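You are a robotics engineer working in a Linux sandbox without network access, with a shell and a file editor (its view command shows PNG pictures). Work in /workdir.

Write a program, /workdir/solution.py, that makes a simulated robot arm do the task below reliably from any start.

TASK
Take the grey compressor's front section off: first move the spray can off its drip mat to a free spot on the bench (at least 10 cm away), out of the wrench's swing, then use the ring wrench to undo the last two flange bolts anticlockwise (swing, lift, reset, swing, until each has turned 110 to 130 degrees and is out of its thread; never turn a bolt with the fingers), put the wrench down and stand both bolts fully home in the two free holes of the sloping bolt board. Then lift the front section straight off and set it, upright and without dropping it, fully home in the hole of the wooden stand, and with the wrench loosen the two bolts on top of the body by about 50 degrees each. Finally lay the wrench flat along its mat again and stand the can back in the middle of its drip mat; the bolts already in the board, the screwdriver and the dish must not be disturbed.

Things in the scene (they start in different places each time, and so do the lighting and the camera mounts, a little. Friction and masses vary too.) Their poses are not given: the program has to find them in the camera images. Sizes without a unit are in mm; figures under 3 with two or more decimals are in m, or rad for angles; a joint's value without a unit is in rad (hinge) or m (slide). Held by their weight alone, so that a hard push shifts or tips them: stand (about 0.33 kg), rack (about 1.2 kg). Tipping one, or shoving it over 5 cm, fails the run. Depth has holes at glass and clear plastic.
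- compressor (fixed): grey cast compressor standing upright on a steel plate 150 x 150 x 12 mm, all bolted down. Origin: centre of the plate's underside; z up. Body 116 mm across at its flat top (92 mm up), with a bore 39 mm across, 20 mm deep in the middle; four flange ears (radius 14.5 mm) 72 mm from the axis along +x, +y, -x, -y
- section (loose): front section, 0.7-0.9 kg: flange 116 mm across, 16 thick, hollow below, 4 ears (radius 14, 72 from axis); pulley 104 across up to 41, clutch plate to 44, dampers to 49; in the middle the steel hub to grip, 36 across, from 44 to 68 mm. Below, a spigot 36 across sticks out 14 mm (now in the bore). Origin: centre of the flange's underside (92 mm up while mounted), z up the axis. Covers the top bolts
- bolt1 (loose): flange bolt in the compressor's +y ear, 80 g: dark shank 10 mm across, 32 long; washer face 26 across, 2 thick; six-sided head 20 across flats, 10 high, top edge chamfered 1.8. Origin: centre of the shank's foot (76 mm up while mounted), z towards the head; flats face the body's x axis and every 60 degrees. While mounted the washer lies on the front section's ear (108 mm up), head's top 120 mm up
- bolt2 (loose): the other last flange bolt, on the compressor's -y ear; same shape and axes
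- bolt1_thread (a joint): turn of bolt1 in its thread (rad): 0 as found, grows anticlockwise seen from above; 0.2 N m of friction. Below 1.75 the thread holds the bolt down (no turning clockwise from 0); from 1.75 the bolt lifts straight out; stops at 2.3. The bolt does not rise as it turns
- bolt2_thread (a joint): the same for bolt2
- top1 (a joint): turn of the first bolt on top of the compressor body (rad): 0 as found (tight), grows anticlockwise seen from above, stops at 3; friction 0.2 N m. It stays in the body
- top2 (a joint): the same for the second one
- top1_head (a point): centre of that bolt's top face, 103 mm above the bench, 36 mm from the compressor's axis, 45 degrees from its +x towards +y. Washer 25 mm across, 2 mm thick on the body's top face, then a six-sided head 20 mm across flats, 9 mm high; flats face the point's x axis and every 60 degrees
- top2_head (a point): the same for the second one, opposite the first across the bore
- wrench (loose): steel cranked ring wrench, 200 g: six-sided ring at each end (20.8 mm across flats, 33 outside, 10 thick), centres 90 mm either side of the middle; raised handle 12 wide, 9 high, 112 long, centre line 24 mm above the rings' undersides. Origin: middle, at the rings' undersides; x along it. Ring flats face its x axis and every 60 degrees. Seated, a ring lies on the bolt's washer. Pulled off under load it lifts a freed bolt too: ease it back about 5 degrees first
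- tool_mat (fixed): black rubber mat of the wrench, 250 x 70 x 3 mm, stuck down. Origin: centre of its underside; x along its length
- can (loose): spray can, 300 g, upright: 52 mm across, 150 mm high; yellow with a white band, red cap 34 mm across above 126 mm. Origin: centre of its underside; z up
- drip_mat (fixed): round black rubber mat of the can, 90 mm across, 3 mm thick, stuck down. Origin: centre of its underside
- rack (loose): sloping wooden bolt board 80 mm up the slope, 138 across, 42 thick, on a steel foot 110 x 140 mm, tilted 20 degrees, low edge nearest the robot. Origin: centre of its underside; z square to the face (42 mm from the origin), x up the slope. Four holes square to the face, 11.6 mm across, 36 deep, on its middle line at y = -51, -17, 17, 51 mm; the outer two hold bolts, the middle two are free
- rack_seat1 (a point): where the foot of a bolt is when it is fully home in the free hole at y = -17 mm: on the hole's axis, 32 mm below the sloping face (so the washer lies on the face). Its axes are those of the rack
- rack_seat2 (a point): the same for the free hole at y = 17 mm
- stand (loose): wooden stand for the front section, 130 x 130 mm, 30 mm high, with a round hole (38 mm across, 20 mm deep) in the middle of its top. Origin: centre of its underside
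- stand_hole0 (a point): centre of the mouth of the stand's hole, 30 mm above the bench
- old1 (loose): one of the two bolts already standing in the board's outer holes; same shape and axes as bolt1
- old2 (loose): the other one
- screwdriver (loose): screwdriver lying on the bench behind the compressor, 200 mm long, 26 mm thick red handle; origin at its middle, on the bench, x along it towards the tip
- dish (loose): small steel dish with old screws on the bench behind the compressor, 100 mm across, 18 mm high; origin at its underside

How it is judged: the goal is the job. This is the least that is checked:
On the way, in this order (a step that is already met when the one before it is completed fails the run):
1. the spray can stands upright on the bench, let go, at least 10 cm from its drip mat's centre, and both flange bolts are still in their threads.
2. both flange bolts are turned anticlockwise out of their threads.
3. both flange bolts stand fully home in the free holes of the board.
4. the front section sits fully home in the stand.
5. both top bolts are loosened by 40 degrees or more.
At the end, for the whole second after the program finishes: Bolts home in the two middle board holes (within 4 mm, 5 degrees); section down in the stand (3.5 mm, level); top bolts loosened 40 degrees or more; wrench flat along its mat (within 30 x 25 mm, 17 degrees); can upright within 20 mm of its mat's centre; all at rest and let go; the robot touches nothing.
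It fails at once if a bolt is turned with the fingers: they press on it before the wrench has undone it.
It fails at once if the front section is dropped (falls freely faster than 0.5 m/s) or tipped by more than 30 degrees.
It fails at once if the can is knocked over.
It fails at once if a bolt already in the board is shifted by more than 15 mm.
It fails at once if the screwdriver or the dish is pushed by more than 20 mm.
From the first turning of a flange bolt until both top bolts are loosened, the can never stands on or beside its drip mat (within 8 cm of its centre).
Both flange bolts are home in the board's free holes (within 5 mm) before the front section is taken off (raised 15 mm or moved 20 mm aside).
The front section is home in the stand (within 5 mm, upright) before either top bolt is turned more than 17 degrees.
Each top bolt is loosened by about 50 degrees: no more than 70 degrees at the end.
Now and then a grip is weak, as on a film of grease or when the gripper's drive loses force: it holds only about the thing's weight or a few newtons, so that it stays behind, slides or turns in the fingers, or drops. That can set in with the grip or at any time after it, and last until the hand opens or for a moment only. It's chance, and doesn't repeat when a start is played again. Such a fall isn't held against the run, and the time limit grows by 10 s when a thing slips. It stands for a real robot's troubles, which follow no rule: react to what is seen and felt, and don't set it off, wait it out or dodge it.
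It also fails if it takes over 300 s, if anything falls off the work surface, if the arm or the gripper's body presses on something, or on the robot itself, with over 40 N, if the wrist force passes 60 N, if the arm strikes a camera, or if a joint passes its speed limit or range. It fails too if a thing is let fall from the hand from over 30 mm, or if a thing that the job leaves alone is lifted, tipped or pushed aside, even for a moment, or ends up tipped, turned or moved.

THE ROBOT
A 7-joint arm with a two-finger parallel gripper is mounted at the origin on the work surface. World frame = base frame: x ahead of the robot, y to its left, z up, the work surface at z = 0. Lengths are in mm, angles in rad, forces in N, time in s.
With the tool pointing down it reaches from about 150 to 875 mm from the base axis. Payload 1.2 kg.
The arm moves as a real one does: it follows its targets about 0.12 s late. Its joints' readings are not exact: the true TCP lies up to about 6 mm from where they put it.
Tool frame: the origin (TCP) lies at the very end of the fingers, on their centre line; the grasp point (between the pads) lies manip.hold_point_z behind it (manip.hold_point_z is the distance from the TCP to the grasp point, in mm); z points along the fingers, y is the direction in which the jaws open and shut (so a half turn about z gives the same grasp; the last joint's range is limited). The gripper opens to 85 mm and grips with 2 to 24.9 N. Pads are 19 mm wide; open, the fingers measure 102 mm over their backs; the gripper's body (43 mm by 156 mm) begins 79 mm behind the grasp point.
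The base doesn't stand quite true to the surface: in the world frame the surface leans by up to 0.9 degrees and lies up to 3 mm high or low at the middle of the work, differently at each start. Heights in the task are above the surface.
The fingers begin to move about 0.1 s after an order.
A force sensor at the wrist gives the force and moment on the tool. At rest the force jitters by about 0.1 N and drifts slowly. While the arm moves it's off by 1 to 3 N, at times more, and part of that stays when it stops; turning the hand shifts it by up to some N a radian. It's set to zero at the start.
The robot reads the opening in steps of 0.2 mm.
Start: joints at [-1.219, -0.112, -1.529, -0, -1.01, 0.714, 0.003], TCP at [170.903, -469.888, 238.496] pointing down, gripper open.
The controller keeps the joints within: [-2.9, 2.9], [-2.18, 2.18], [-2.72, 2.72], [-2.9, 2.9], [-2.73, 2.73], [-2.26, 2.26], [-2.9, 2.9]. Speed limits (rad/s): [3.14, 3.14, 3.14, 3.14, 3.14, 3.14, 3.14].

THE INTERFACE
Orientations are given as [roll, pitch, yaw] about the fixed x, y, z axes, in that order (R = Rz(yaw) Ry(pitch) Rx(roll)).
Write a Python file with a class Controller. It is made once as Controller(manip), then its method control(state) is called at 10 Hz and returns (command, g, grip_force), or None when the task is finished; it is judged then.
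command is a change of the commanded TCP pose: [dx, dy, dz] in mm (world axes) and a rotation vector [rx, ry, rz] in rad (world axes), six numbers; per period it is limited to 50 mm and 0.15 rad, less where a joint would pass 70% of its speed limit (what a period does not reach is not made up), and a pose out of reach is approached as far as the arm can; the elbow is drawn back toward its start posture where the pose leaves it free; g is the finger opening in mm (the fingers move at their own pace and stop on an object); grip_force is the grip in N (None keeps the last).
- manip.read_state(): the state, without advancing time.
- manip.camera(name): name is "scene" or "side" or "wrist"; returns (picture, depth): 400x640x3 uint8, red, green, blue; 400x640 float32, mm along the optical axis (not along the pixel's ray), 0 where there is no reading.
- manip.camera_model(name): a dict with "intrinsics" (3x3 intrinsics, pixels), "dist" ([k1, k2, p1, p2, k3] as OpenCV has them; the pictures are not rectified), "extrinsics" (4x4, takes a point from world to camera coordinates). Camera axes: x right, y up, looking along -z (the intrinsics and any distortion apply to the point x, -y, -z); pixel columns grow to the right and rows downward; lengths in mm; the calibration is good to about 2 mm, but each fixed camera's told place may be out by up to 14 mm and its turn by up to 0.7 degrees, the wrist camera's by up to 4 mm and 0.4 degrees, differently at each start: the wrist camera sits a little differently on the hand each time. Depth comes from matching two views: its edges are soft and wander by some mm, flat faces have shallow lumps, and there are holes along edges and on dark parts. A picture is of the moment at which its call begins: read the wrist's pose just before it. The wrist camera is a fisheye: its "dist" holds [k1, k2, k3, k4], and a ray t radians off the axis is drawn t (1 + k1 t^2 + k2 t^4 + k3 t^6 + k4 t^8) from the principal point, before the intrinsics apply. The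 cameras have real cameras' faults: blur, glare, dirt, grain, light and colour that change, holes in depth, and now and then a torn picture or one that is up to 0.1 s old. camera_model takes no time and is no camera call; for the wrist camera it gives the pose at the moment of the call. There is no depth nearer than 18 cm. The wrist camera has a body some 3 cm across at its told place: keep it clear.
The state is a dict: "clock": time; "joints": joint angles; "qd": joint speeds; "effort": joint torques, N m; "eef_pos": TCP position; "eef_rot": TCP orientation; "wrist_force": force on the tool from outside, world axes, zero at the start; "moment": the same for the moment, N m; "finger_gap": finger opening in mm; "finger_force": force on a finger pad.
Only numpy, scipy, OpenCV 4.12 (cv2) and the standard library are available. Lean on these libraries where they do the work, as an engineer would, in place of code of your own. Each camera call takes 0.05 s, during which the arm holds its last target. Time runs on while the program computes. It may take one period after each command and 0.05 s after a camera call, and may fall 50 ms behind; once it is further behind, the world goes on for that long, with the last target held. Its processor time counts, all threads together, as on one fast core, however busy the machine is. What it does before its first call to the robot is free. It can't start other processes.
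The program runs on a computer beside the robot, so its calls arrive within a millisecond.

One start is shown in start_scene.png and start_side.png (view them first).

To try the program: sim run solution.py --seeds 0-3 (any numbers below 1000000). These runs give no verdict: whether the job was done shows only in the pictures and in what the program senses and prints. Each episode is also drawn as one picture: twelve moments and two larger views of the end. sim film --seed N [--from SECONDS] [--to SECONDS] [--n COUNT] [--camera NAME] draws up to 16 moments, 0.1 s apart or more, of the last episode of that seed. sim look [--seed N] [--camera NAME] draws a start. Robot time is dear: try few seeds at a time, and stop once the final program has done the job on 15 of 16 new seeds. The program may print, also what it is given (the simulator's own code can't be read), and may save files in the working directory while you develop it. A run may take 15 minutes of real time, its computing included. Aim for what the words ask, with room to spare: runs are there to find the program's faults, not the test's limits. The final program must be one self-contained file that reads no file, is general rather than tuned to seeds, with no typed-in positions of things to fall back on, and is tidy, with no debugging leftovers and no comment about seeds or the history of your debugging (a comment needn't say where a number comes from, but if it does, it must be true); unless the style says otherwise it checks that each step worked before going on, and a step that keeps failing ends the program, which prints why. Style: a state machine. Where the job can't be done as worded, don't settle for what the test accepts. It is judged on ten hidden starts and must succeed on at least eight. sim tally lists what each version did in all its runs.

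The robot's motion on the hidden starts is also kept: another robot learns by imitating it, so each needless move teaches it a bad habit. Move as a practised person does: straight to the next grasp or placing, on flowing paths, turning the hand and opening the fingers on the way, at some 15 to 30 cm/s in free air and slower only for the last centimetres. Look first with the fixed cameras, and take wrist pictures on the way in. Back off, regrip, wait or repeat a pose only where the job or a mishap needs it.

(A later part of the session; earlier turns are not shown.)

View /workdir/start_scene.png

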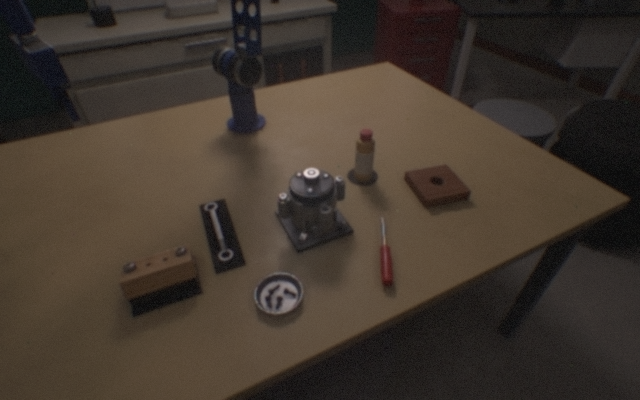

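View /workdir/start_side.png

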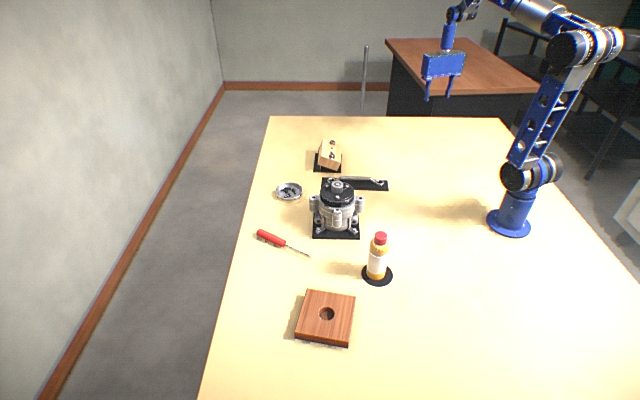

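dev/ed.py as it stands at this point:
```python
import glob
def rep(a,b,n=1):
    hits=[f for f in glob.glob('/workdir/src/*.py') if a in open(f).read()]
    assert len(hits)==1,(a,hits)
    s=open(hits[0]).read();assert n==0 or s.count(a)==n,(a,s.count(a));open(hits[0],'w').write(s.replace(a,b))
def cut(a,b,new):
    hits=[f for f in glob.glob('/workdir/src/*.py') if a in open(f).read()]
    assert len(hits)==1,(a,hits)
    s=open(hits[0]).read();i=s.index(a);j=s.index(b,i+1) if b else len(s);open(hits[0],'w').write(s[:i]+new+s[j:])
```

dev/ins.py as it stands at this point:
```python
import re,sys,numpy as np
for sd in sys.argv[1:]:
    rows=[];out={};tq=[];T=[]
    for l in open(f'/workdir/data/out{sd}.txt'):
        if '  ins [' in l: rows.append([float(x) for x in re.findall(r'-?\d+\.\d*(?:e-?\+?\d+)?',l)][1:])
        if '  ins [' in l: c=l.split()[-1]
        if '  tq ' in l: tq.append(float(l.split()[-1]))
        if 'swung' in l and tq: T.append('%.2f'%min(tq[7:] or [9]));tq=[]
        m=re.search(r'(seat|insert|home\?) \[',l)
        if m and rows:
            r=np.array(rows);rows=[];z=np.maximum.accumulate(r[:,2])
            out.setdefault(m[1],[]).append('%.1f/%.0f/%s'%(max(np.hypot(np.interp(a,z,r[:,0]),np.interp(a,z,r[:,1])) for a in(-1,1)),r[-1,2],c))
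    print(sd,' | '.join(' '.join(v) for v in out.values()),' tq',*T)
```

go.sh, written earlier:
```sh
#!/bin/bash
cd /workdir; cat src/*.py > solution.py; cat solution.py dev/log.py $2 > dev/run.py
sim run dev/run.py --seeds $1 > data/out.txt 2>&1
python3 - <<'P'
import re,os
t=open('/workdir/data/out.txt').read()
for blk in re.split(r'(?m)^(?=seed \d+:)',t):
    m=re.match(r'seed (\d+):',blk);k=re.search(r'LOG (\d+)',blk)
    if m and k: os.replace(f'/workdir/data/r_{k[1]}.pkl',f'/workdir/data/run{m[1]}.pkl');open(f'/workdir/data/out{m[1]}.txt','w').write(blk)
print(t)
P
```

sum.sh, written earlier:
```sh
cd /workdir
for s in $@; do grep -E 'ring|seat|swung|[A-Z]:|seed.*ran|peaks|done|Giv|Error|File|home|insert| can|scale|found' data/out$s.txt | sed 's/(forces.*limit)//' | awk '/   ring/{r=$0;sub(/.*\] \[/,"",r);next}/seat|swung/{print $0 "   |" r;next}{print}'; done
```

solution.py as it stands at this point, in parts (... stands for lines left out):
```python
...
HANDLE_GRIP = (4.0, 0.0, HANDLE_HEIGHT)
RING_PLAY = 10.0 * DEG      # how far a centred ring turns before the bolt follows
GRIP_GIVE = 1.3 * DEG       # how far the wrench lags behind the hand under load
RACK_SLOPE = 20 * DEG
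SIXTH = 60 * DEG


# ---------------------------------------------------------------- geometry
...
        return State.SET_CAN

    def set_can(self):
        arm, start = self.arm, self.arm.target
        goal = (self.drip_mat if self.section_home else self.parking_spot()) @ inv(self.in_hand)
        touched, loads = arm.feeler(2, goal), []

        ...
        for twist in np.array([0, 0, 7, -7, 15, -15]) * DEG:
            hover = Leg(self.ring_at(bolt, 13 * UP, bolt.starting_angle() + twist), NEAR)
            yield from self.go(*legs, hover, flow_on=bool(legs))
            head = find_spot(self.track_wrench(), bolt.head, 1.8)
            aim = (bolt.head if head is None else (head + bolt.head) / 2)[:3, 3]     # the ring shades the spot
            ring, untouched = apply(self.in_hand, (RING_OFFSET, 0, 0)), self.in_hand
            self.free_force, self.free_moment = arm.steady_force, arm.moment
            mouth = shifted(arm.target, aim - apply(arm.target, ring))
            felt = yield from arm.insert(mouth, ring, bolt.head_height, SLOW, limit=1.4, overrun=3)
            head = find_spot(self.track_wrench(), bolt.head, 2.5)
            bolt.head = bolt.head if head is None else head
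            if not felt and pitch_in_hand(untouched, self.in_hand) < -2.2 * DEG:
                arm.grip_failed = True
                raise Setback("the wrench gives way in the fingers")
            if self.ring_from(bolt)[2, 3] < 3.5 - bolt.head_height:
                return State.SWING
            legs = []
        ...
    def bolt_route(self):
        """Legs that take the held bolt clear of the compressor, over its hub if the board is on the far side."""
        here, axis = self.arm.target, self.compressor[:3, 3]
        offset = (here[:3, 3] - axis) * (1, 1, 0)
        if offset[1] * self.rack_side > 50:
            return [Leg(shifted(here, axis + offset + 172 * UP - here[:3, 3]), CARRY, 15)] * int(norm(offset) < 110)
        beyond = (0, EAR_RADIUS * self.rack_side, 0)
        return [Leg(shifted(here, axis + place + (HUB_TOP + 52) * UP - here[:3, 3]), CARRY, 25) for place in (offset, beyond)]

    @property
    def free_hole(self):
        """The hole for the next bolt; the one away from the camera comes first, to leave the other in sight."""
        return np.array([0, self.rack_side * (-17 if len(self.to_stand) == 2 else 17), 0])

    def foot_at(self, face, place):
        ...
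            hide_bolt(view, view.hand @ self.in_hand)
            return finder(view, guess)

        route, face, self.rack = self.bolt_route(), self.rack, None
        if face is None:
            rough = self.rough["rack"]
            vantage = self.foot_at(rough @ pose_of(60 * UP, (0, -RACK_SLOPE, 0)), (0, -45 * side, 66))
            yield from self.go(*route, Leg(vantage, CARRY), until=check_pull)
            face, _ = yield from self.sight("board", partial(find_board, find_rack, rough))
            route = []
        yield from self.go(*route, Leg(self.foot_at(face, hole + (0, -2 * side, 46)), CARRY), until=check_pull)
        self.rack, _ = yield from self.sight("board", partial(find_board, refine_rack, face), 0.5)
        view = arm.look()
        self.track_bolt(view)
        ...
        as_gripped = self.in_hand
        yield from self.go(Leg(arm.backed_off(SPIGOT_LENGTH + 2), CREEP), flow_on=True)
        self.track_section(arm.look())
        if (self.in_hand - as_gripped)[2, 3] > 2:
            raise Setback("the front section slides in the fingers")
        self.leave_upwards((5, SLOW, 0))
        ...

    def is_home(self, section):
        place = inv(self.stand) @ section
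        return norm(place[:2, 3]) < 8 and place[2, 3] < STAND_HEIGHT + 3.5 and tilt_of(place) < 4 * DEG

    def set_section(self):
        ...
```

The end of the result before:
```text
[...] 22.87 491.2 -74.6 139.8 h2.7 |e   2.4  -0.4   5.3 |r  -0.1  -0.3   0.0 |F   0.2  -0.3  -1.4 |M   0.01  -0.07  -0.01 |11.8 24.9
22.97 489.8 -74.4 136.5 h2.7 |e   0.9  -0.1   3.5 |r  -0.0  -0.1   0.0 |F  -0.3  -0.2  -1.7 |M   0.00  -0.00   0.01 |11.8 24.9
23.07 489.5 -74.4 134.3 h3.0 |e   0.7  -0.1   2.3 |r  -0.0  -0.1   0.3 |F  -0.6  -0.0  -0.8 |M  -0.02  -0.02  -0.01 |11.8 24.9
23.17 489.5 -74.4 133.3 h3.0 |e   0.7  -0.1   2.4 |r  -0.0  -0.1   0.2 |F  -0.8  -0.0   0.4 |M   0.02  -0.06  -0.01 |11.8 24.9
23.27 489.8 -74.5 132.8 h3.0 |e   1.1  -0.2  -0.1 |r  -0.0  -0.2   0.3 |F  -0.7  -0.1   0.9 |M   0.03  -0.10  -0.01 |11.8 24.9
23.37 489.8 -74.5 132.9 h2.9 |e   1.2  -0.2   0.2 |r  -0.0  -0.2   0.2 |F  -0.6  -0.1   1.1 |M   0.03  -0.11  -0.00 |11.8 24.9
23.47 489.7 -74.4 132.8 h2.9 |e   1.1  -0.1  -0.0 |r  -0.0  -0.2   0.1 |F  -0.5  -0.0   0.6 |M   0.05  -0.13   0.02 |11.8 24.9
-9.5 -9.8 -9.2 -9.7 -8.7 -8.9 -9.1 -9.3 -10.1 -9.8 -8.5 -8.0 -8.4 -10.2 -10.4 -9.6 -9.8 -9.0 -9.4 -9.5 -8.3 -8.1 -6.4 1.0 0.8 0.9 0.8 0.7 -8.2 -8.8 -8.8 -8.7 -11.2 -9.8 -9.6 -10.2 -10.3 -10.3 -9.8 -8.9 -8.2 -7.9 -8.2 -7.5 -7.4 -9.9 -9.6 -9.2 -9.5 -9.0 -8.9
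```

```bash
cd /workdir; cat > dev/e1.py <<'E'
from ed import *
cut("            head = find_spot(self.track_wrench(), bolt.head, 2.5)","            if not felt",'''            self.track_wrench()
            dbg('seat', self.ring_from(bolt)[:3, 3], felt)
''')
rep("< 3.5 - bolt.head_height:","< -5:")
rep("route, face, self.rack = self.bolt_route(), self.rack, None","route, face = self.bolt_route(), self.rack")
rep('''        self.rack, _ = yield from self.sight("board"''','''        self.rack = None            # if it is not where it was, the next try looks for it afresh
        self.rack, _ = yield from self.sight("board"''')
rep("(self.in_hand - as_gripped)[2, 3] > 2:","(self.in_hand - as_gripped)[2, 3] > 2.5:")
rep("SLOW, limit=1.4, overrun=3)","SLOW, limit=1.4, overrun=3.5)")
E
python3 dev/e1.py
S="32 33 34 35 36 37 38 39"; dev/go.sh ${S// /,} >/dev/null; python3 dev/ins.py $S; bash dev/sum.sh $S | grep -v -E 'swung|seat|scale'; grep -h -E 'seat' data/out3[2-9].txt | sed 's/\[//;s/\]//' | awk '{printf "%.1f%s ",$5,substr($6,1,1)}'; echo;  grep -h -E 'swung|turned' data/out3[2-9].txt | awk '/swung/{printf "%.0f/%.0f ",$3,$4}/turned/{printf "[%.0f] ",$NF}'; awk 'length>120{print FNR": "$0}' solution.py; python3 -m pyflakes solution.py
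```

```text
32 1.7/10/1 0.6/10/1 1.1/11/1 2.6/13/0 0.1/12/1 1.6/9/1 | 0.5/31/1 0.2/32/1 | 0.9/14/1  tq 0.24 0.25 0.25 0.25 0.20 0.22
33 0.1/11/1 0.5/13/0 1.8/10/1 1.7/10/1 1.0/12/1 0.8/11/1 | 0.2/32/1 0.1/31/1 | 1.3/12/1  tq 0.16 0.16 0.27 0.30 0.17 0.19
34 0.7/10/1 0.2/10/1 0.3/11/1 0.5/12/1 1.1/9/1 0.8/9/1 | 1.0/32/1 1.0/32/3 | 1.3/14/1  tq 0.26 0.27 0.15 0.18 0.17 0.17
35 0.4/10/1 0.2/10/1 1.4/9/1 0.1/9/1 0.3/10/2 1.2/10/1 | 0.2/33/1 0.1/32/1 | 0.8/13/1  tq 0.14 0.16 0.20 0.26 0.19 0.15
36 1.5/10/1 2.2/10/1 0.4/11/1 0.4/11/1 0.6/10/1 1.2/9/1 | 0.5/32/1 0.1/33/1 | 1.1/12/1  tq 0.25 0.27 0.14 0.15 0.25 0.25
37 0.4/10/1 0.3/10/1 0.2/10/1 0.8/10/1 0.2/11/1 0.6/11/1 | 0.2/32/1 0.1/32/1 | 0.9/12/1  tq 0.19 0.22 0.15 0.21 0.16 0.17
38 0.5/10/1 0.8/10/1 0.1/11/1 0.6/11/1 0.2/10/1 0.2/10/1 | 0.2/32/1 0.5/33/1 | 0.8/14/1  tq 0.27 0.27 0.18 0.22 0.17 0.18
39 1.1/12/1 0.6/12/1 0.2/12/1 0.2/12/1 0.3/10/1 1.3/10/1 | 0.7/32/1 0.1/32/1 | 0.6/13/1  tq 0.30 0.30 0.19 0.19 0.17 0.25
seed 32: ran (103.15 s, 0.45 s of it while the program computed)
  peaks : {'wrist_N': 8.26, 'joint_speed': 0.47}
      50.3 lean [-0.04 -0.02]
      53.0 insert [ -0.32  -0.88 -31.27]
      59.3 lean [0.16 0.15]
      62.0 insert [ -0.08  -0.61 -32.19]
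      67.4 section slid 0.033150245907037856
      73.3 home? [-0.2   0.08 29.73] 0.6027318069663874
     101.8 can [-0.15 -0.4   0.86]
     101.8 Job done.
seed 33: ran (102.97 s, 0.42 s of it while the program computed)
  peaks : {'wrist_N': 9.21, 'joint_speed': 0.47}
      50.6 lean [ 0.57 -0.15]
      53.3 insert [  0.02  -0.43 -32.13]
      59.5 lean [0.39 0.07]
      62.2 insert [  0.03  -0.34 -31.38]
      67.5 section slid -0.014820817051564461
      73.3 home? [ 0.1   0.41 32.16] 0.22244765609573441
     101.6 can [ 1.63  2.56 -0.18]
     101.6 Job done.
seed 34: ran (109.34 s, 0.49 s of it while the program computed)
  peaks : {'wrist_N': 8.63, 'joint_speed': 0.48}
      12.7 LOCATE_BOLTS: the grip has gone weak
      14.3 found [471.69 218.87   2.35] 0.5120507678788427
      53.7 lean [-0.44  0.57]
      56.5 insert [ -0.07  -0.53 -31.93]
      60.2 STAND_BOLT: the grip has gone weak
      65.4 lean [ 0.04 -0.1 ]
      68.5 insert [  0.07  -0.16 -32.08]
      73.9 section slid -0.0474685046041472
      79.8 home? [ 0.06 -0.16 29.58] 0.17830399617366052
     107.9 can [0.79 0.32 0.77]
     107.9 Job done.
seed 35: ran (104.99 s, 0.49 s of it while the program computed)
  peaks : {'wrist_N': 9.43, 'joint_speed': 0.47}
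      49.3 lean [0.02 0.04]
      52.2 insert [  0.09  -0.15 -32.25]
      59.8 lean [-0.09 -0.14]
      62.5 insert [  0.22  -0.51 -31.51]
      67.9 section slid 0.48022948833731505
      73.8 home? [-0.19  0.19 30.4 ] 0.0507666203865488
     103.5 can [2.12 2.44 0.14]
     103.5 Job done.
seed 36: ran (104.96 s, 0.46 s of it while the program computed)
  peaks : {'wrist_N': 8.38, 'joint_speed': 0.48}
      49.6 lean [ 1.16 -1.01]
      52.3 insert [ -0.55  -0.75 -32.34]
      59.9 lean [-0.43  0.42]
      62.8 insert [  0.76   0.54 -32.61]
      68.1 section slid -0.040560784770747205
      73.9 home? [-0.72 -0.56 31.37] 0.26738839537213754
     103.6 can [-1.47 -0.87  0.73]
     103.6 Job done.
seed 37: ran (103.82 s, 0.23 s of it while the program computed)
  peaks : {'wrist_N': 8.38, 'joint_speed': 0.47}
      48.8 lean [ 0.12 -0.21]
      51.5 insert [ -0.01  -0.05 -31.57]
      59.0 lean [ 0.13 -0.28]
      61.8 insert [ -0.21  -0.23 -32.12]
      67.2 section slid 0.016348359083863784
      73.0 home? [ 0.25  0.69 31.31] 0.2642464418971692
     102.4 can [ 0.63 -2.03  0.32]
     102.4 Job done.
seed 38: ran (107.72 s, 0.12 s of it while the program computed)
  peaks : {'wrist_N': 8.06, 'joint_speed': 0.48}
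      46.2 STAND_BOLT: the grip has gone weak
      52.4 lean [-0.19  0.31]
      55.2 insert [ -0.01  -0.12 -32.43]
      59.0 STAND_BOLT: the grip has gone weak
      64.0 lean [0.16 0.23]
      66.9 insert [ -0.13   0.09 -33.44]
      72.3 section slid 0.09040976978301529
      78.1 home? [ 0.24 -0.18 29.76] 0.21352077825364707
     106.3 can [-0.06 -1.62  0.97]
     106.3 Job done.
seed 39: ran (104.96 s, 0.26 s of it while the program computed)
  peaks : {'wrist_N': 8.55, 'joint_speed': 0.48}
      49.6 lean [ 0.35 -0.53]
      52.4 insert [ -0.22  -0.15 -32.17]
      60.0 lean [ 0.16 -0.24]
      62.8 insert [  0.07  -0.04 -32.21]
      68.2 section slid -0.07231567787150084
      74.0 home? [ 0.29  0.76 30.9 ] 0.11591861658276104
     103.6 can [ 1.09 -0.11  0.35]
     103.6 Job done.
-9.1T -9.3T -10.9T -11.1F -10.0T -8.8T -11.2T -11.6F -9.8T -10.4T -10.5T -9.6T -9.2T -9.4T -9.8T -10.5T -8.8T -9.0T -9.1T -9.2T -8.0T -8.5T -8.7T -8.4T -10.0T -9.8T -9.8T -9.5T -8.8T -9.8T -8.5T -8.7T -10.0T -9.6T -10.0T -10.0T -9.0T -9.2T -9.6T -9.6T -8.4T -8.7T -10.6T -10.6T -10.6T -10.6T -8.9T -8.6T 
59/6 119/7 59/9 119/10 [120] [117] 49/9 49/7 59/11 119/11 59/8 119/9 [120] [112] 49/10 49/8 59/9 119/9 59/9 119/10 [118] [119] [118] 49/8 49/8 60/8 119/8 59/6 119/6 [128] [124] 50/8 49/8 59/8 119/8 59/9 119/9 [120] [125] 49/10 49/7 59/6 119/7 59/9 119/9 [120] [118] 49/9 49/8 59/9 119/9 60/9 119/10 [122] [121] [116] [119] 49/8 49/8 59/10 119/10 59/11 119/11 [117] [118] 49/8 49/8 1366:         return [Leg(shifted(here, axis + place + (HUB_TOP + 52) * UP - here[:3, 3]), CARRY, 25) for place in (offset, beyond)]
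solution.py:1120:9: local variable 'arm' is assigned to but never used
```

```bash
cd /workdir; cat > dev/e1.py <<'E'
from ed import *
cut('''        offset = (here[:3, 3] - axis) * (1, 1, 0)''','''    @property
    def free_hole''','''        offset = (here[:3, 3] - axis) * (1, 1, 0)

        def via(place, blend):
            return Leg(shifted(here, axis + place - here[:3, 3]), CARRY, blend)

        if offset[1] * self.rack_side > 50:
            return [via(offset + (HUB_TOP + 12) * UP, 15)] if norm(offset) < 110 else []
        return [via(place + (HUB_TOP + 52) * UP, 25) for place in (offset, (0, EAR_RADIUS * self.rack_side, 0))]

''')
rep("STAND_HEIGHT + 3.5 and","STAND_HEIGHT + 4.5 and")
rep("rough @ pose_of(60 * UP,","rough @ pose_of(RACK_HEIGHT * UP,")
rep("RACK_SLOPE = 20 * DEG\n","RACK_SLOPE = 20 * DEG\nRACK_HEIGHT = 60.0          # roughly, at the middle of its face\n")
rep("        arm, start = self.arm, self.arm.target\n","        arm, start = self.arm, self.arm.target\n")
E
python3 dev/e1.py; cat src/*.py | grep -v '^ *dbg(' > solution.py; awk 'length>120{print FNR": "$0}' solution.py; python3 -m pyflakes solution.py; wc -l solution.py; for n in `grep -oE '^ *def \w+|^[A-Z_, ]+ =' solution.py | sed 's/def//;s/[,=]/ /g'`; do c=`grep -ciw $n solution.py`; [ $c -lt 2 ] && echo unused $n; done; sed -n '/^class Controller/,$p' solution.py | head -c 29000
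```

```text
solution.py:1121:9: local variable 'arm' is assigned to but never used
1536 solution.py
unused heading_of
unused control
class Controller:
    """Each state is a generator method of the same name: it yields commands and returns the next state."""

    def __init__(self, manip):
        self.manip = manip
        self.arm = Arm(manip)
        self.departure = []         # legs by which the hand leaves its last place; the next move starts with them
        self.in_hand = None         # pose of the held thing in the tool frame
        self.as_gripped = None      # the same for the wrench, before it was lifted
        self.free_force = self.free_moment = None       # at the wrist, just before the present contact
        self.rough, self.raised = {}, None
        self.can = self.drip_mat = self.wrench = self.tool_mat = self.bolt = None
        self.compressor = self.section = self.rack = self.stand = None
        self.to_turn, self.to_stand, self.top_bolts = [], [], []
        self.ring_over = None       # the bolt on or over which the ring is
        self.misses = 0             # how often the held thing has missed its hole
        self.section_home = False
        self.machine = self.run()

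    def control(self, state):
        self.arm.sense(state)
        return next(self.machine, None)

    def run(self):
        state, setbacks = State.LOOK_AROUND, Counter()
        while state is not State.DONE:
            try:
                state = yield from getattr(self, state.name.lower())()
            except Setback as setback:
                step = state, len(self.to_turn), len(self.to_stand), self.section_home
                setbacks[step] += 1
                print(f"{state.name}: {setback}")
                if setbacks[step] > MAX_SETBACKS:
                    print(f"Giving up: {state.name} keeps failing ({setback}).")
                    return
                self.departure = []
                state = AFTER_SETBACK.get(state, state)
        print("Job done.")

    # -------- helpers

    def go(self, *legs, **watch):
        legs, self.departure = (*self.departure, *legs), []
        return (yield from self.arm.travel(*legs, **watch))

    def leave_upwards(self, *stages):
        """Have the next move start straight up, in stages of (height, speed, blend)."""
        self.departure = [Leg(shifted(self.arm.target, rise * UP), *rest) for rise, *rest in stages]

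    def descend_to(self, pose, clearance):
        """Go to a pose, coming in from `clearance` above it unless the hand is over it already."""
        start = self.departure[-1].pose if self.departure else self.arm.target
        far = norm((pose - start)[:2, 3]) > 40
        yield from self.go(*[Leg(shifted(pose, clearance * UP), FAST, 60)] * int(far), Leg(pose))

    def sight(self, what, finder, agreement=1.5):
        """Take wrist pictures until two agree on a pose, so that no torn or stale one is believed."""
        seen = []
        for _ in range(6):
            view = self.arm.look()
            found = finder(view)
            if found is None:
                yield from self.arm.hold(1)
            elif any(norm((found - earlier)[:3, 3]) < agreement for earlier in seen):
                return found, view
            else:
                seen.append(found)
        raise Setback(f"cannot see the {what}")

    def correct_survey(self, name, seen):
        """Shift all rough poses by the fixed camera's error on one thing."""
        error = (seen - self.rough[name])[:3, 3] - MAT_THICKNESS * UP
        self.rough = {key: shifted(pose, error) for key, pose in self.rough.items()}
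        self.raised = self.raised + error

    @property
    def aim_offset(self):
        """After repeated misses, try round about the place where a hole is seen."""
        return 1.5 * (self.misses > 1) * along(self.misses * 144 * DEG)

    @property
    def rack_side(self):
        return np.sign((self.rough["rack"] - self.rough["compressor"])[1, 3])

    # -------- looking round

    def look_around(self):
        view = self.arm.look()
        fingers = find_fingers(view)
        for name in ("scene", "side"):
            model = self.manip.camera_model(name)
            found, self.raised = survey(View(Lens(model, 1), inv(model["extrinsics"]) @ FLIP, *self.manip.camera(name)))
            self.rough = {**found, **self.rough}
            missing = {"compressor", "can", "tool_mat", "rack", "stand"} - set(self.rough)
            if not missing:
                break
        yield from self.arm.hold(1)
        if missing or fingers.support < 0.5:
            raise Setback(f"cannot see the {', '.join(sorted(missing)) or 'fingers'}")
        self.arm.mount_error = inv(fingers.pose) @ view.hand
        self.can = self.rough["can"]
        return State.FETCH_CAN

    # -------- the can

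    def parking_spot(self):
        """The nearest place that is clear of everything, the wrench's swing included."""
        mat, compressor = self.drip_mat[:3, 3], self.rough["compressor"][:3, 3]
        rings = np.vstack([radius * along(np.arange(0, 360, 10) * DEG) for radius in (135, 160, 185, 210)])
        spots = apply(self.drip_mat, rings - MAT_THICKNESS * UP)
        room = np.partition(norm(spots[:, None, :2] - self.raised[::10, :2], axis=2), 2, axis=1)[:, 2]
        reach = norm(spots[:, :2], axis=1)
        margin = np.min([room - 110, norm(spots - compressor, axis=1) - 340, reach - 340, 620 - reach], 0)
        return shifted(self.drip_mat, spots[np.argmax(np.minimum(margin, 15) - 0.1 * norm(spots - mat, axis=1))] - mat)

    def fetch_can(self):
        arm = self.arm
        arm.opening = FULL_GAP
        yield from self.go(Leg(hand_pose(self.can[:3, 3] + (CAN_HEIGHT + 55) * UP, 0)))
        self.can, view = yield from self.sight("can", lambda view: find_can(view, upright(self.can[:3, 3])))
        if self.drip_mat is None:
            self.drip_mat = find_drip_mat(view, self.can)
            self.correct_survey("can", self.can)
        grasp = self.can @ pose_of(80 * UP) @ DOWN
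        yield from self.go(Leg(shifted(grasp, 80 * UP), FAST, 15), Leg(grasp, BRISK))
        self.in_hand = inv(grasp) @ self.can
        self.free_force = arm.steady_force
        yield from arm.grip(CAN_WIDTH)
        self.leave_upwards((3, CREEP, 0), (20, NEAR, 10))
        return State.SET_CAN

    def set_can(self):
        arm, start = self.arm, self.arm.target
        goal = (self.drip_mat if self.section_home else self.parking_spot()) @ inv(self.in_hand)
        touched, loads = arm.feeler(2, goal), []

        def landed():
            if arm.pose[2, 3] > max(start[2, 3], goal[2, 3]) + 6:
                loads.append((self.free_force - arm.force)[2])
                if len(loads) > 1 and max(loads[-2:]) < max(0.8, np.median(loads) - 1.8):
                    raise Setback("the can's weight has left the hand")
            return touched()

        if not (yield from self.go(Leg(shifted(goal, 20 * UP), BRISK, 10), Leg(shifted(goal, 3 * UP), NEAR, 0),
                                   Leg(shifted(goal, -12 * UP), CREEP), until=landed)):
            raise Setback("the can was not felt to land")
        yield from self.let_go_of_can()
        return State.WITHDRAW if self.section_home else State.FETCH_WRENCH

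    def let_go_of_can(self):
        self.can = upright((*(self.arm.pose @ self.in_hand)[:2, 3], self.can[2, 3]))
        yield from self.arm.release(FULL_GAP)
        self.leave_upwards((118, FAST, 30))

    def recover_can(self):
        """Go back over where its foot may have caught, stand it there and let go."""
        arm = self.arm
        if arm.opening == 0:
            arm.held_width, back = None, arm.trail[-4]
            down = shifted(back, (self.can - back @ self.in_hand)[2, 3] * UP)
            yield from arm.halt()
            yield from self.go(Leg(back, BRISK))
            yield from self.go(Leg(shifted(down, -4 * UP), SLOW), until=lambda: (arm.force - self.free_force)[2] > 1)
            yield from self.let_go_of_can()
        return State.FETCH_CAN

    # -------- the wrench

    def fetch_wrench(self):
        arm = self.arm
        guess = self.rough["tool_mat"] if self.tool_mat is None else self.tool_mat
        yield from self.descend_to(shifted(guess @ DOWN, 110 * UP), 73)
        wrench, view = yield from self.sight("wrench", lambda view: find_wrench(view, guess))
        if self.tool_mat is None:
            self.tool_mat = find_tool_mat(view, wrench)
            self.correct_survey("tool_mat", self.tool_mat)
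        return (yield from self.take_wrench(wrench))

    def take_wrench(self, wrench):
        arm = self.arm
        arm.opening = SMALL_GAP
        grasp = wrench @ pose_of(HANDLE_GRIP - self.manip.hold_point_z * UP) @ DOWN
        yield from self.go(Leg(grasp @ pose_of(-30 * UP), FAST, 15), Leg(grasp, NEAR))
        self.wrench = wrench
        self.as_gripped = self.in_hand = inv(grasp) @ wrench
        yield from arm.grip(HANDLE_WIDTH)
        slack = (1.5, 0.3, 0, 0, 0, 0.02)
        self.in_hand, _ = yield from self.sight("wrench", lambda view: fit_held_wrench(view, self.in_hand, slack), 0.4)
        self.as_gripped = self.in_hand
        self.lift_wrench()
        return self.next_with_wrench()

    def next_with_wrench(self):
        if self.compressor is None:
            return State.LOCATE_BOLTS
        self.to_turn = [bolt for bolt in self.to_turn if not bolt.finished]
        return State.SEAT_RING if self.to_turn else State.LAY_WRENCH

    def lift_wrench(self):
        """Have the next move start with the wrench rising to where it clears the compressor."""
        self.ring_over = None
        clear = self.rough["compressor"][2, 3] + (TOP_BOLT_TOP + 22 if self.section_home else HUB_TOP + 12)
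        rise = max(clear - (self.arm.target @ self.in_hand)[2, 3], 20)
        self.leave_upwards((4, CREEP, 0), (rise, CARRY, min(50, rise - 16)))

    def track_wrench(self, view=None):
        """Bring the wrench's pose in the hand up to date; returns the picture used."""
        for _ in range(3):
            view = view or self.arm.look()
            in_hand = find_held_wrench(view, self.as_gripped, self.in_hand)
            if in_hand is not None:
                self.in_hand = in_hand
                if abs(pitch_in_hand(self.as_gripped, in_hand)) < 8 * DEG:
                    return view
            view = None
        self.arm.grip_failed = True
        raise Setback("the wrench has shifted in the fingers")

    def ring_at(self, bolt, place, angle):
        """The hand's pose that puts the underside of the working ring at `place` from a bolt's top."""
        return bolt.head @ upright(place, angle) @ pose_of((-RING_OFFSET, 0, 0)) @ inv(self.in_hand)

    def ring_from(self, bolt):
        """Where the underside of the working ring now is, from a bolt's top."""
        return inv(bolt.head) @ self.arm.pose @ self.in_hand @ pose_of((RING_OFFSET, 0, 0))

    def locate_bolts(self):
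        rough = self.rough["compressor"]
        side = np.sign((self.tool_mat - rough)[1, 3])
        yield from self.go(Leg(hand_pose(rough[:3, 3] + (-55, -8, HUB_TOP + 42), 0), CARRY))
        self.compressor, view = yield from self.sight("compressor", lambda view: find_compressor(view, rough), 1.0)
        by_size, by_depth = ((view.camera - base)[2, 3] for base in (self.compressor, on_bench(view, self.compressor)))
        self.arm.depth_scale = float(by_size / by_depth)
        self.section = self.compressor @ pose_of(BODY_TOP * UP)
        self.to_turn = [Bolt(self.compressor @ pose_of(EAR_RADIUS * along(a) + FLANGE_BOLT_TOP * UP), a, True)
                        for a in (-side * np.pi / 2, side * np.pi / 2)]
        self.to_stand = self.to_turn[::-1]
        self.top_bolts = [Bolt(self.compressor @ pose_of(TOP_BOLT_RADIUS * along(a) + TOP_BOLT_TOP * UP), a, False)
                          for a in (45 * DEG, -135 * DEG)]
        return State.SEAT_RING

    def approach_bolt(self, bolt):
        """Bring the ring close beside a bolt and look at it; returns the leg that leads on over it."""
        angle = bolt.starting_angle()
        high, low = (58, 34) if bolt.on_flange else (30, 28)
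        aside = 31 * along(angle + np.pi / 2)
        aside *= 1 if aside @ self.ring_from(bolt)[:3, 3] > 0 else -1
        if self.ring_over is not None:
            last = self.departure[-1].pose
            self.departure.append(Leg(shifted(last, (high - 9) * UP), CARRY, 20))
        yield from self.go(Leg(self.ring_at(bolt, aside + high * UP, angle), FAST, 20),
                           Leg(self.ring_at(bolt, aside + low * UP, angle), BRISK))
        self.ring_over = None
        bolt.head, view = yield from self.sight("bolt", lambda view: find_spot(view, bolt.head, 7), 0.6)
        self.track_wrench(view)
        return Leg(self.ring_at(bolt, (low - 3) * UP, angle), BRISK, 10)

    def seat_ring(self):
        arm, bolt = self.arm, self.to_turn[0]
        if self.ring_over is bolt:
            arc = np.linspace(yaw_of(self.ring_from(bolt)), bolt.starting_angle(), 7)[2:]
            legs = [Leg(self.ring_at(bolt, z * UP, angle)) for angle, z in zip(arc, (16, 21, 24, 25, 24))]
        else:
            legs = [(yield from self.approach_bolt(bolt))]
        self.ring_over = bolt
        for twist in np.array([0, 0, 7, -7, 15, -15]) * DEG:
            hover = Leg(self.ring_at(bolt, 13 * UP, bolt.starting_angle() + twist), NEAR)
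            yield from self.go(*legs, hover, flow_on=bool(legs))
            head = find_spot(self.track_wrench(), bolt.head, 1.8)
            aim = (bolt.head if head is None else (head + bolt.head) / 2)[:3, 3]     # the ring shades the spot
            ring, untouched = apply(self.in_hand, (RING_OFFSET, 0, 0)), self.in_hand
            self.free_force, self.free_moment = arm.steady_force, arm.moment
            mouth = shifted(arm.target, aim - apply(arm.target, ring))
            felt = yield from arm.insert(mouth, ring, bolt.head_height, SLOW, limit=1.4, overrun=3.5)
            self.track_wrench()
            if not felt and pitch_in_hand(untouched, self.in_hand) < -2.2 * DEG:
                arm.grip_failed = True
                raise Setback("the wrench gives way in the fingers")
            if self.ring_from(bolt)[2, 3] < -5:
                return State.SWING
            legs = []
        arm.grip_failed = True
        raise Setback("the ring does not go on the bolt")

    def swing(self):
        """Swing the wrench about the bolt, which counts as turned only as far as its friction is felt."""
        arm, bolt = self.arm, self.to_turn[0]
        ring, goal = self.ring_from(bolt), bolt.turned + bolt.stroke
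        last_angle = bolt.starting_angle() + bolt.stroke + RING_PLAY
        seated = shifted(inv(bolt.head) @ arm.pose, (*-ring[:2, 3], 0))
        sweep = last_angle + GRIP_GIVE - yaw_of(ring)

        def swung(angle, rise):
            return bolt.head @ upright(rise * UP, angle) @ seated

        torques, rise = deque([0, 0, 0], maxlen=3), 1.3
        shares = np.linspace(0, 1, 7 + int(sweep / (7 * DEG)))[1:]
        for share in (*shares ** 2 * (3 - 2 * shares), 1):
            yield from arm.step(swung(share * sweep, rise))
            push = self.free_force - arm.force
            rise = np.clip(rise - 0.3 * (push[2] + 0.7), 0, 3)      # rest lightly on the washer
            leverage = np.cross((arm.pose - bolt.head)[:3, 3] / 1000, push)[2]
            torques.append((self.free_moment - arm.moment)[2] + max(leverage, 0) / 2)       # force is the less certain
            if np.median(torques) > 0.1:
                bolt.turned = max(bolt.turned, goal + yaw_of(self.ring_from(bolt)) - GRIP_GIVE - last_angle)
        self.track_wrench()
        if bolt.turned < goal - 4 * DEG:
            raise Setback("the bolt did not follow the wrench")
        eased = sweep - 8 * DEG
        self.departure = [Leg(swung(eased, rise), NEAR, 0.1), Leg(swung(eased, 9 - ring[2, 3]), SLOW, 4)]
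        return self.next_with_wrench()

    def put_wrench_on_mat(self):
        arm = self.arm
        goal, last = self.tool_mat @ inv(self.in_hand), self.departure[-1].pose
        clear = shifted(last, (8 if self.section_home else 22) * UP)
        landed = yield from self.go(Leg(clear, CARRY, 10), Leg(shifted(goal, (clear - goal)[2, 3] * UP), FAST, 60),
                                    Leg(shifted(goal, 3 * UP), CARRY, 0), Leg(shifted(goal, -8 * UP), CREEP),
                                    until=arm.feeler(2.5, goal))
        self.wrench, self.ring_over = self.tool_mat, None
        yield from arm.release(SMALL_GAP)
        return landed

    def lay_wrench(self):
        if not (yield from self.put_wrench_on_mat()):
            raise Setback("the wrench was not felt to land")
        self.leave_upwards((170, FAST, 60))
        return State.FETCH_CAN if self.section_home else State.FETCH_BOLT

    def recover_wrench(self):
        """Carry on if the grip is sound; otherwise put the wrench down, find it and grip it afresh."""
        arm, bolt = self.arm, self.ring_over
        yield from arm.halt()
        if self.wrench is None:
            return State.FETCH_WRENCH
        if arm.opening == 0:
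            just_lifted = norm((arm.target @ self.in_hand - self.wrench)[:2, 3]) < 25
            if arm.holding and bolt is not None and self.ring_from(bolt)[2, 3] < -3:
                load = max(wrap(yaw_of(self.ring_from(bolt)) - bolt.turned, SIXTH), 0)
                yield from self.go(Leg(bolt.head @ upright(0, -0.8 * load) @ inv(bolt.head) @ arm.target, NEAR))
            if arm.holding and not arm.grip_failed:
                self.lift_wrench()
                return self.next_with_wrench()
            if arm.holding and just_lifted:
                yield from self.go(Leg(self.wrench @ inv(self.in_hand), BRISK))
            elif arm.holding:
                self.lift_wrench()
                yield from self.put_wrench_on_mat()
            elif not just_lifted:
                self.wrench = arm.target @ self.in_hand
            yield from arm.release(SMALL_GAP)
        self.ring_over = None
        guess = upright((*self.wrench[:2, 3], self.tool_mat[2, 3]), yaw_of(self.wrench))
        vantage = shifted(guess @ DOWN, (115 if self.wrench[2, 3] < 30 else 215) * UP)
        self.leave_upwards((max((vantage - arm.target)[2, 3], 0), FAST, 30))
        yield from self.go(Leg(vantage))
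        wrench, _ = yield from self.sight("wrench", lambda view: find_wrench(view, guess))
        if norm((wrench - self.rough["compressor"])[:2, 3]) < 165 and (wrench - guess)[2, 3] < 60:
            return (yield from self.free_wrench(wrench))
        return (yield from self.take_wrench(wrench))

    def free_wrench(self, wrench):
        """Move a wrench that fell beside the compressor to its mat, the hand leaning back to stay clear."""
        arm = self.arm
        pads = wrench @ pose_of((-10, 0, HANDLE_HEIGHT), (0, -40 * DEG, 0))
        grasp = pads @ pose_of(-self.manip.hold_point_z * UP) @ DOWN
        beside = grasp @ pose_of(-40 * UP)
        yield from self.go(Leg(shifted(beside, 150 * UP)), Leg(beside, BRISK, 15), Leg(grasp, SLOW))
        self.wrench, self.in_hand = wrench, inv(grasp) @ wrench
        yield from arm.grip(HANDLE_WIDTH)
        arm.grip_failed = True      # no grip to work with
        self.lift_wrench()
        yield from self.put_wrench_on_mat()
        return State.RECOVER_WRENCH

    # -------- the flange bolts

    @property
    def in_ear(self):
        """The head of the next bolt to take out, x towards the corner that points most nearly to the board."""
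        bolt = self.to_stand[0]
        return bolt.head @ upright(0, nearest(bolt.turned + np.pi / 2, self.rack_side * np.pi / 2, SIXTH))

    def fetch_bolt(self):
        arm = self.arm
        arm.opening = SMALL_GAP
        guess = self.in_ear if self.bolt is None else self.bolt
        yield from self.descend_to(guess @ pose_of(25 * UP) @ DOWN, 41)
        head, view = yield from self.sight("bolt", lambda view: find_spot(view, guess, 7), 0.8)
        self.bolt, self.in_hand = head, inv(pose_of(-8.3 * UP) @ DOWN)
        yield from self.go(Leg(head @ inv(self.in_hand), NEAR))
        self.free_force = arm.steady_force
        yield from arm.grip(BOLT_FLATS)
        self.track_bolt(arm.look(), standing=True)
        self.departure = [Leg(arm.backed_off(6), CREEP, 0), Leg(arm.backed_off(SHANK_LENGTH + 3), NEAR, 0)]
        return State.STAND_BOLT

    def track_bolt(self, view, standing=False):
        """Bring the place of the bolt's head in the hand up to date, unless its spot is too deep in shadow.

        The spot gives only a line of sight: a standing bolt's height is known, a hanging one can only slide down.
        """
        head = find_spot(view, view.hand @ self.in_hand, 4.5)
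        if head is not None:
            eye, spot = apply(inv(view.hand), [view.camera[:3, 3], head[:3, 3]])
            known = 2 if standing else 0
            self.in_hand[:3, 3] = eye + (spot - eye) * (self.in_hand[known, 3] - eye[known]) / (spot - eye)[known]

    def bolt_route(self):
        """Legs that take the held bolt clear of the compressor, over its hub if the board is on the far side."""
        here, axis = self.arm.target, self.compressor[:3, 3]
        offset = (here[:3, 3] - axis) * (1, 1, 0)

        def via(place, blend):
            return Leg(shifted(here, axis + place - here[:3, 3]), CARRY, blend)

        if offset[1] * self.rack_side > 50:
            return [via(offset + (HUB_TOP + 12) * UP, 15)] if norm(offset) < 110 else []
        return [via(place + (HUB_TOP + 52) * UP, 25) for place in (offset, (0, EAR_RADIUS * self.rack_side, 0))]

    @property
    def free_hole(self):
        """The hole for the next bolt; the one away from the camera comes first, to leave the other in sight."""
        return np.array([0, self.rack_side * (-17 if len(self.to_stand) == 2 else 17), 0])

    def foot_at(self, face, place):
        """The hand's pose that holds the bolt square to the board, its foot at `place` from the face's centre."""
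        return face @ upright(place + BOLT_LENGTH * UP, self.rack_side * np.pi / 2) @ inv(self.in_hand)

    def stand_bolt(self):
        arm, side, hole = self.arm, self.rack_side, self.free_hole

        def check_pull():
            if (self.free_force - arm.force)[2] > 8:
                raise Setback("the bolt does not come out")

        def find_board(finder, guess, view):
            hide_bolt(view, view.hand @ self.in_hand)
            return finder(view, guess)

        route, face = self.bolt_route(), self.rack
        if face is None:
            rough = self.rough["rack"]
            vantage = self.foot_at(rough @ pose_of(RACK_HEIGHT * UP, (0, -RACK_SLOPE, 0)), (0, -45 * side, 66))
            yield from self.go(*route, Leg(vantage, CARRY), until=check_pull)
            face, _ = yield from self.sight("board", partial(find_board, find_rack, rough))
            route = []
        yield from self.go(*route, Leg(self.foot_at(face, hole + (0, -2 * side, 46)), CARRY), until=check_pull)
        self.rack = None            # if it is not where it was, the next try looks for it afresh
        self.rack, _ = yield from self.sight("board", partial(find_board, refine_rack, face), 0.5)
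        view = arm.look()
        self.track_bolt(view)
        leaning = find_foot(view, view.hand @ self.in_hand)
        self.in_hand = self.in_hand if leaning is None else inv(view.hand) @ leaning
        foot, aim = apply(self.in_hand, -BOLT_LENGTH * UP), hole + self.aim_offset
        yield from self.go(Leg(self.foot_at(self.rack, aim + 36 * UP), BRISK, 5),
                           Leg(self.foot_at(self.rack, aim + 14 * UP), NEAR), flow_on=True)
        yield from arm.insert(self.foot_at(self.rack, aim), foot, SHANK_LENGTH, SLOW, limit=3.5)
        self.track_bolt(arm.look())
        reached = apply(inv(self.rack) @ arm.pose @ self.in_hand, -BOLT_LENGTH * UP)
        if reached[2] > 3 - SHANK_LENGTH:
            self.misses += 1
            raise Setback("the bolt does not go into its hole")
        return (yield from self.let_go_of_bolt())

    def let_go_of_bolt(self):
        yield from self.arm.release(SMALL_GAP)
        self.to_stand.pop(0)
        self.bolt, self.misses = None, 0
        out = self.arm.backed_off(30)
        self.departure = [Leg(out, FAST, 15), Leg(shifted(out, (0, -70 * self.rack_side, 95)))]
        return State.FETCH_BOLT if self.to_stand else State.FETCH_SECTION

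    def recover_bolt(self):
        """A bolt barely lifted goes back down to be gripped afresh; one on its way is carried on."""
        arm = self.arm
        yield from arm.halt()
        if self.bolt is None:
            return State.FETCH_BOLT
        at_board = self.rack is not None and norm((arm.target - self.rack)[:2, 3]) < 70
        if arm.holding and norm((arm.target @ self.in_hand - self.bolt)[:3, 3]) > SHANK_LENGTH - 6:
            self.departure = [Leg(arm.backed_off(SHANK_LENGTH), NEAR, 0)] if at_board else []
            return State.STAND_BOLT
        if arm.holding:
            yield from self.go(Leg(self.bolt @ inv(self.in_hand), SLOW),
                               until=lambda: (arm.force - self.free_force)[2] > 4)
            yield from arm.release(SMALL_GAP)
            return State.FETCH_BOLT
        yield from arm.release(SMALL_GAP)
        seated = self.foot_at(self.rack, self.free_hole - SHANK_LENGTH * UP) @ self.in_hand if at_board else self.in_ear
        if norm((arm.target - seated)[:2, 3]) > 70:
            raise Setback("the bolt has fallen on the way, and a lying bolt cannot be picked up")
        yield from self.go(Leg(seated @ pose_of(70 * UP) @ DOWN))
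        self.bolt, _ = yield from self.sight("fallen bolt", lambda view: find_standing_bolt(view, seated))
        if at_board and (inv(seated) @ self.bolt)[2, 3] < 2.5:
            return (yield from self.let_go_of_bolt())
        return State.FETCH_BOLT

    # -------- the front section

    def fetch_section(self):
        arm = self.arm
        hold = upright(51 * UP, -yaw_of(self.section)) @ DOWN
        yield from self.go(Leg(shifted(self.section @ hold, 48 * UP)))
        arm.opening = HUB_GAP
        self.section, _ = yield from self.sight("front section", lambda view: refine_section(view, self.section))
        grasp = self.section @ hold
        yield from self.go(Leg(grasp @ pose_of(-25 * UP), NEAR, 8), Leg(grasp, NEAR))
        self.in_hand = inv(hold)
        yield from arm.grip(HUB_WIDTH)
        self.section, view = yield from self.sight("front section", lambda view: refine_section(view, self.section))
        self.in_hand = inv(view.hand) @ self.section
        self.track_section(view)
        as_gripped = self.in_hand
        yield from self.go(Leg(arm.backed_off(SPIGOT_LENGTH + 2), CREEP), flow_on=True)
        self.track_section(arm.look())
        if (self.in_hand - as_gripped)[2, 3] > 2.5:
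            raise Setback("the front section slides in the fingers")
        self.leave_upwards((5, SLOW, 0))
        return State.SET_SECTION

    def track_section(self, view):
        """Bring the section's pose in the hand up to date, and mask it in the picture."""
        section = find_held_section(view, self.in_hand)
        self.in_hand = self.in_hand if section is None else section
        hide_section(view, view.hand @ self.in_hand)
        return view

    def spigot_at(self, place):
        """The hand's pose that holds the section upright, its spigot's end at `place` from the hole's mouth."""
        yaw = yaw_of(self.section) - yaw_of(self.stand)
        return self.stand @ upright(place + (STAND_HEIGHT + SPIGOT_LENGTH) * UP, yaw) @ inv(self.in_hand)

    def is_home(self, section):
        place = inv(self.stand) @ section
        return norm(place[:2, 3]) < 8 and place[2, 3] < STAND_HEIGHT + 4.5 and tilt_of(place) < 4 * DEG

    def set_section(self):
        arm, rough = self.arm, self.rough["stand"]
        rise = (self.compressor - arm.target @ self.in_hand)[2, 3] + TOP_BOLT_TOP + SPIGOT_LENGTH + 20
        lifted = shifted(arm.target, rise * UP)
        aside = (self.compressor - rough)[:3, 3] * (1, 1, 0)
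        vantage = hand_pose((*(rough[:3, 3] + 150 * aside / norm(aside))[:2], lifted[2, 3]), 0)
        yield from self.go(Leg(lifted, NEAR, 10), Leg(vantage, CARRY))
        self.stand, _ = yield from self.sight("stand", lambda view: find_stand(self.track_section(view), rough))
        yield from self.go(Leg(self.spigot_at(55 * UP), CARRY, 22), Leg(self.spigot_at(18 * UP), SLOW), flow_on=True)
        closer = refine_stand(self.track_section(arm.look()), self.stand)
        self.stand = self.stand if closer is None else closer
        spigot = apply(self.in_hand, -SPIGOT_LENGTH * UP)
        yield from arm.insert(self.spigot_at(self.aim_offset), spigot, SPIGOT_LENGTH, CREEP, limit=4)
        self.track_section(arm.look())
        if not self.is_home(arm.pose @ self.in_hand):
            self.misses += 1
            raise Setback("the front section does not go into the stand")
        yield from arm.release
```

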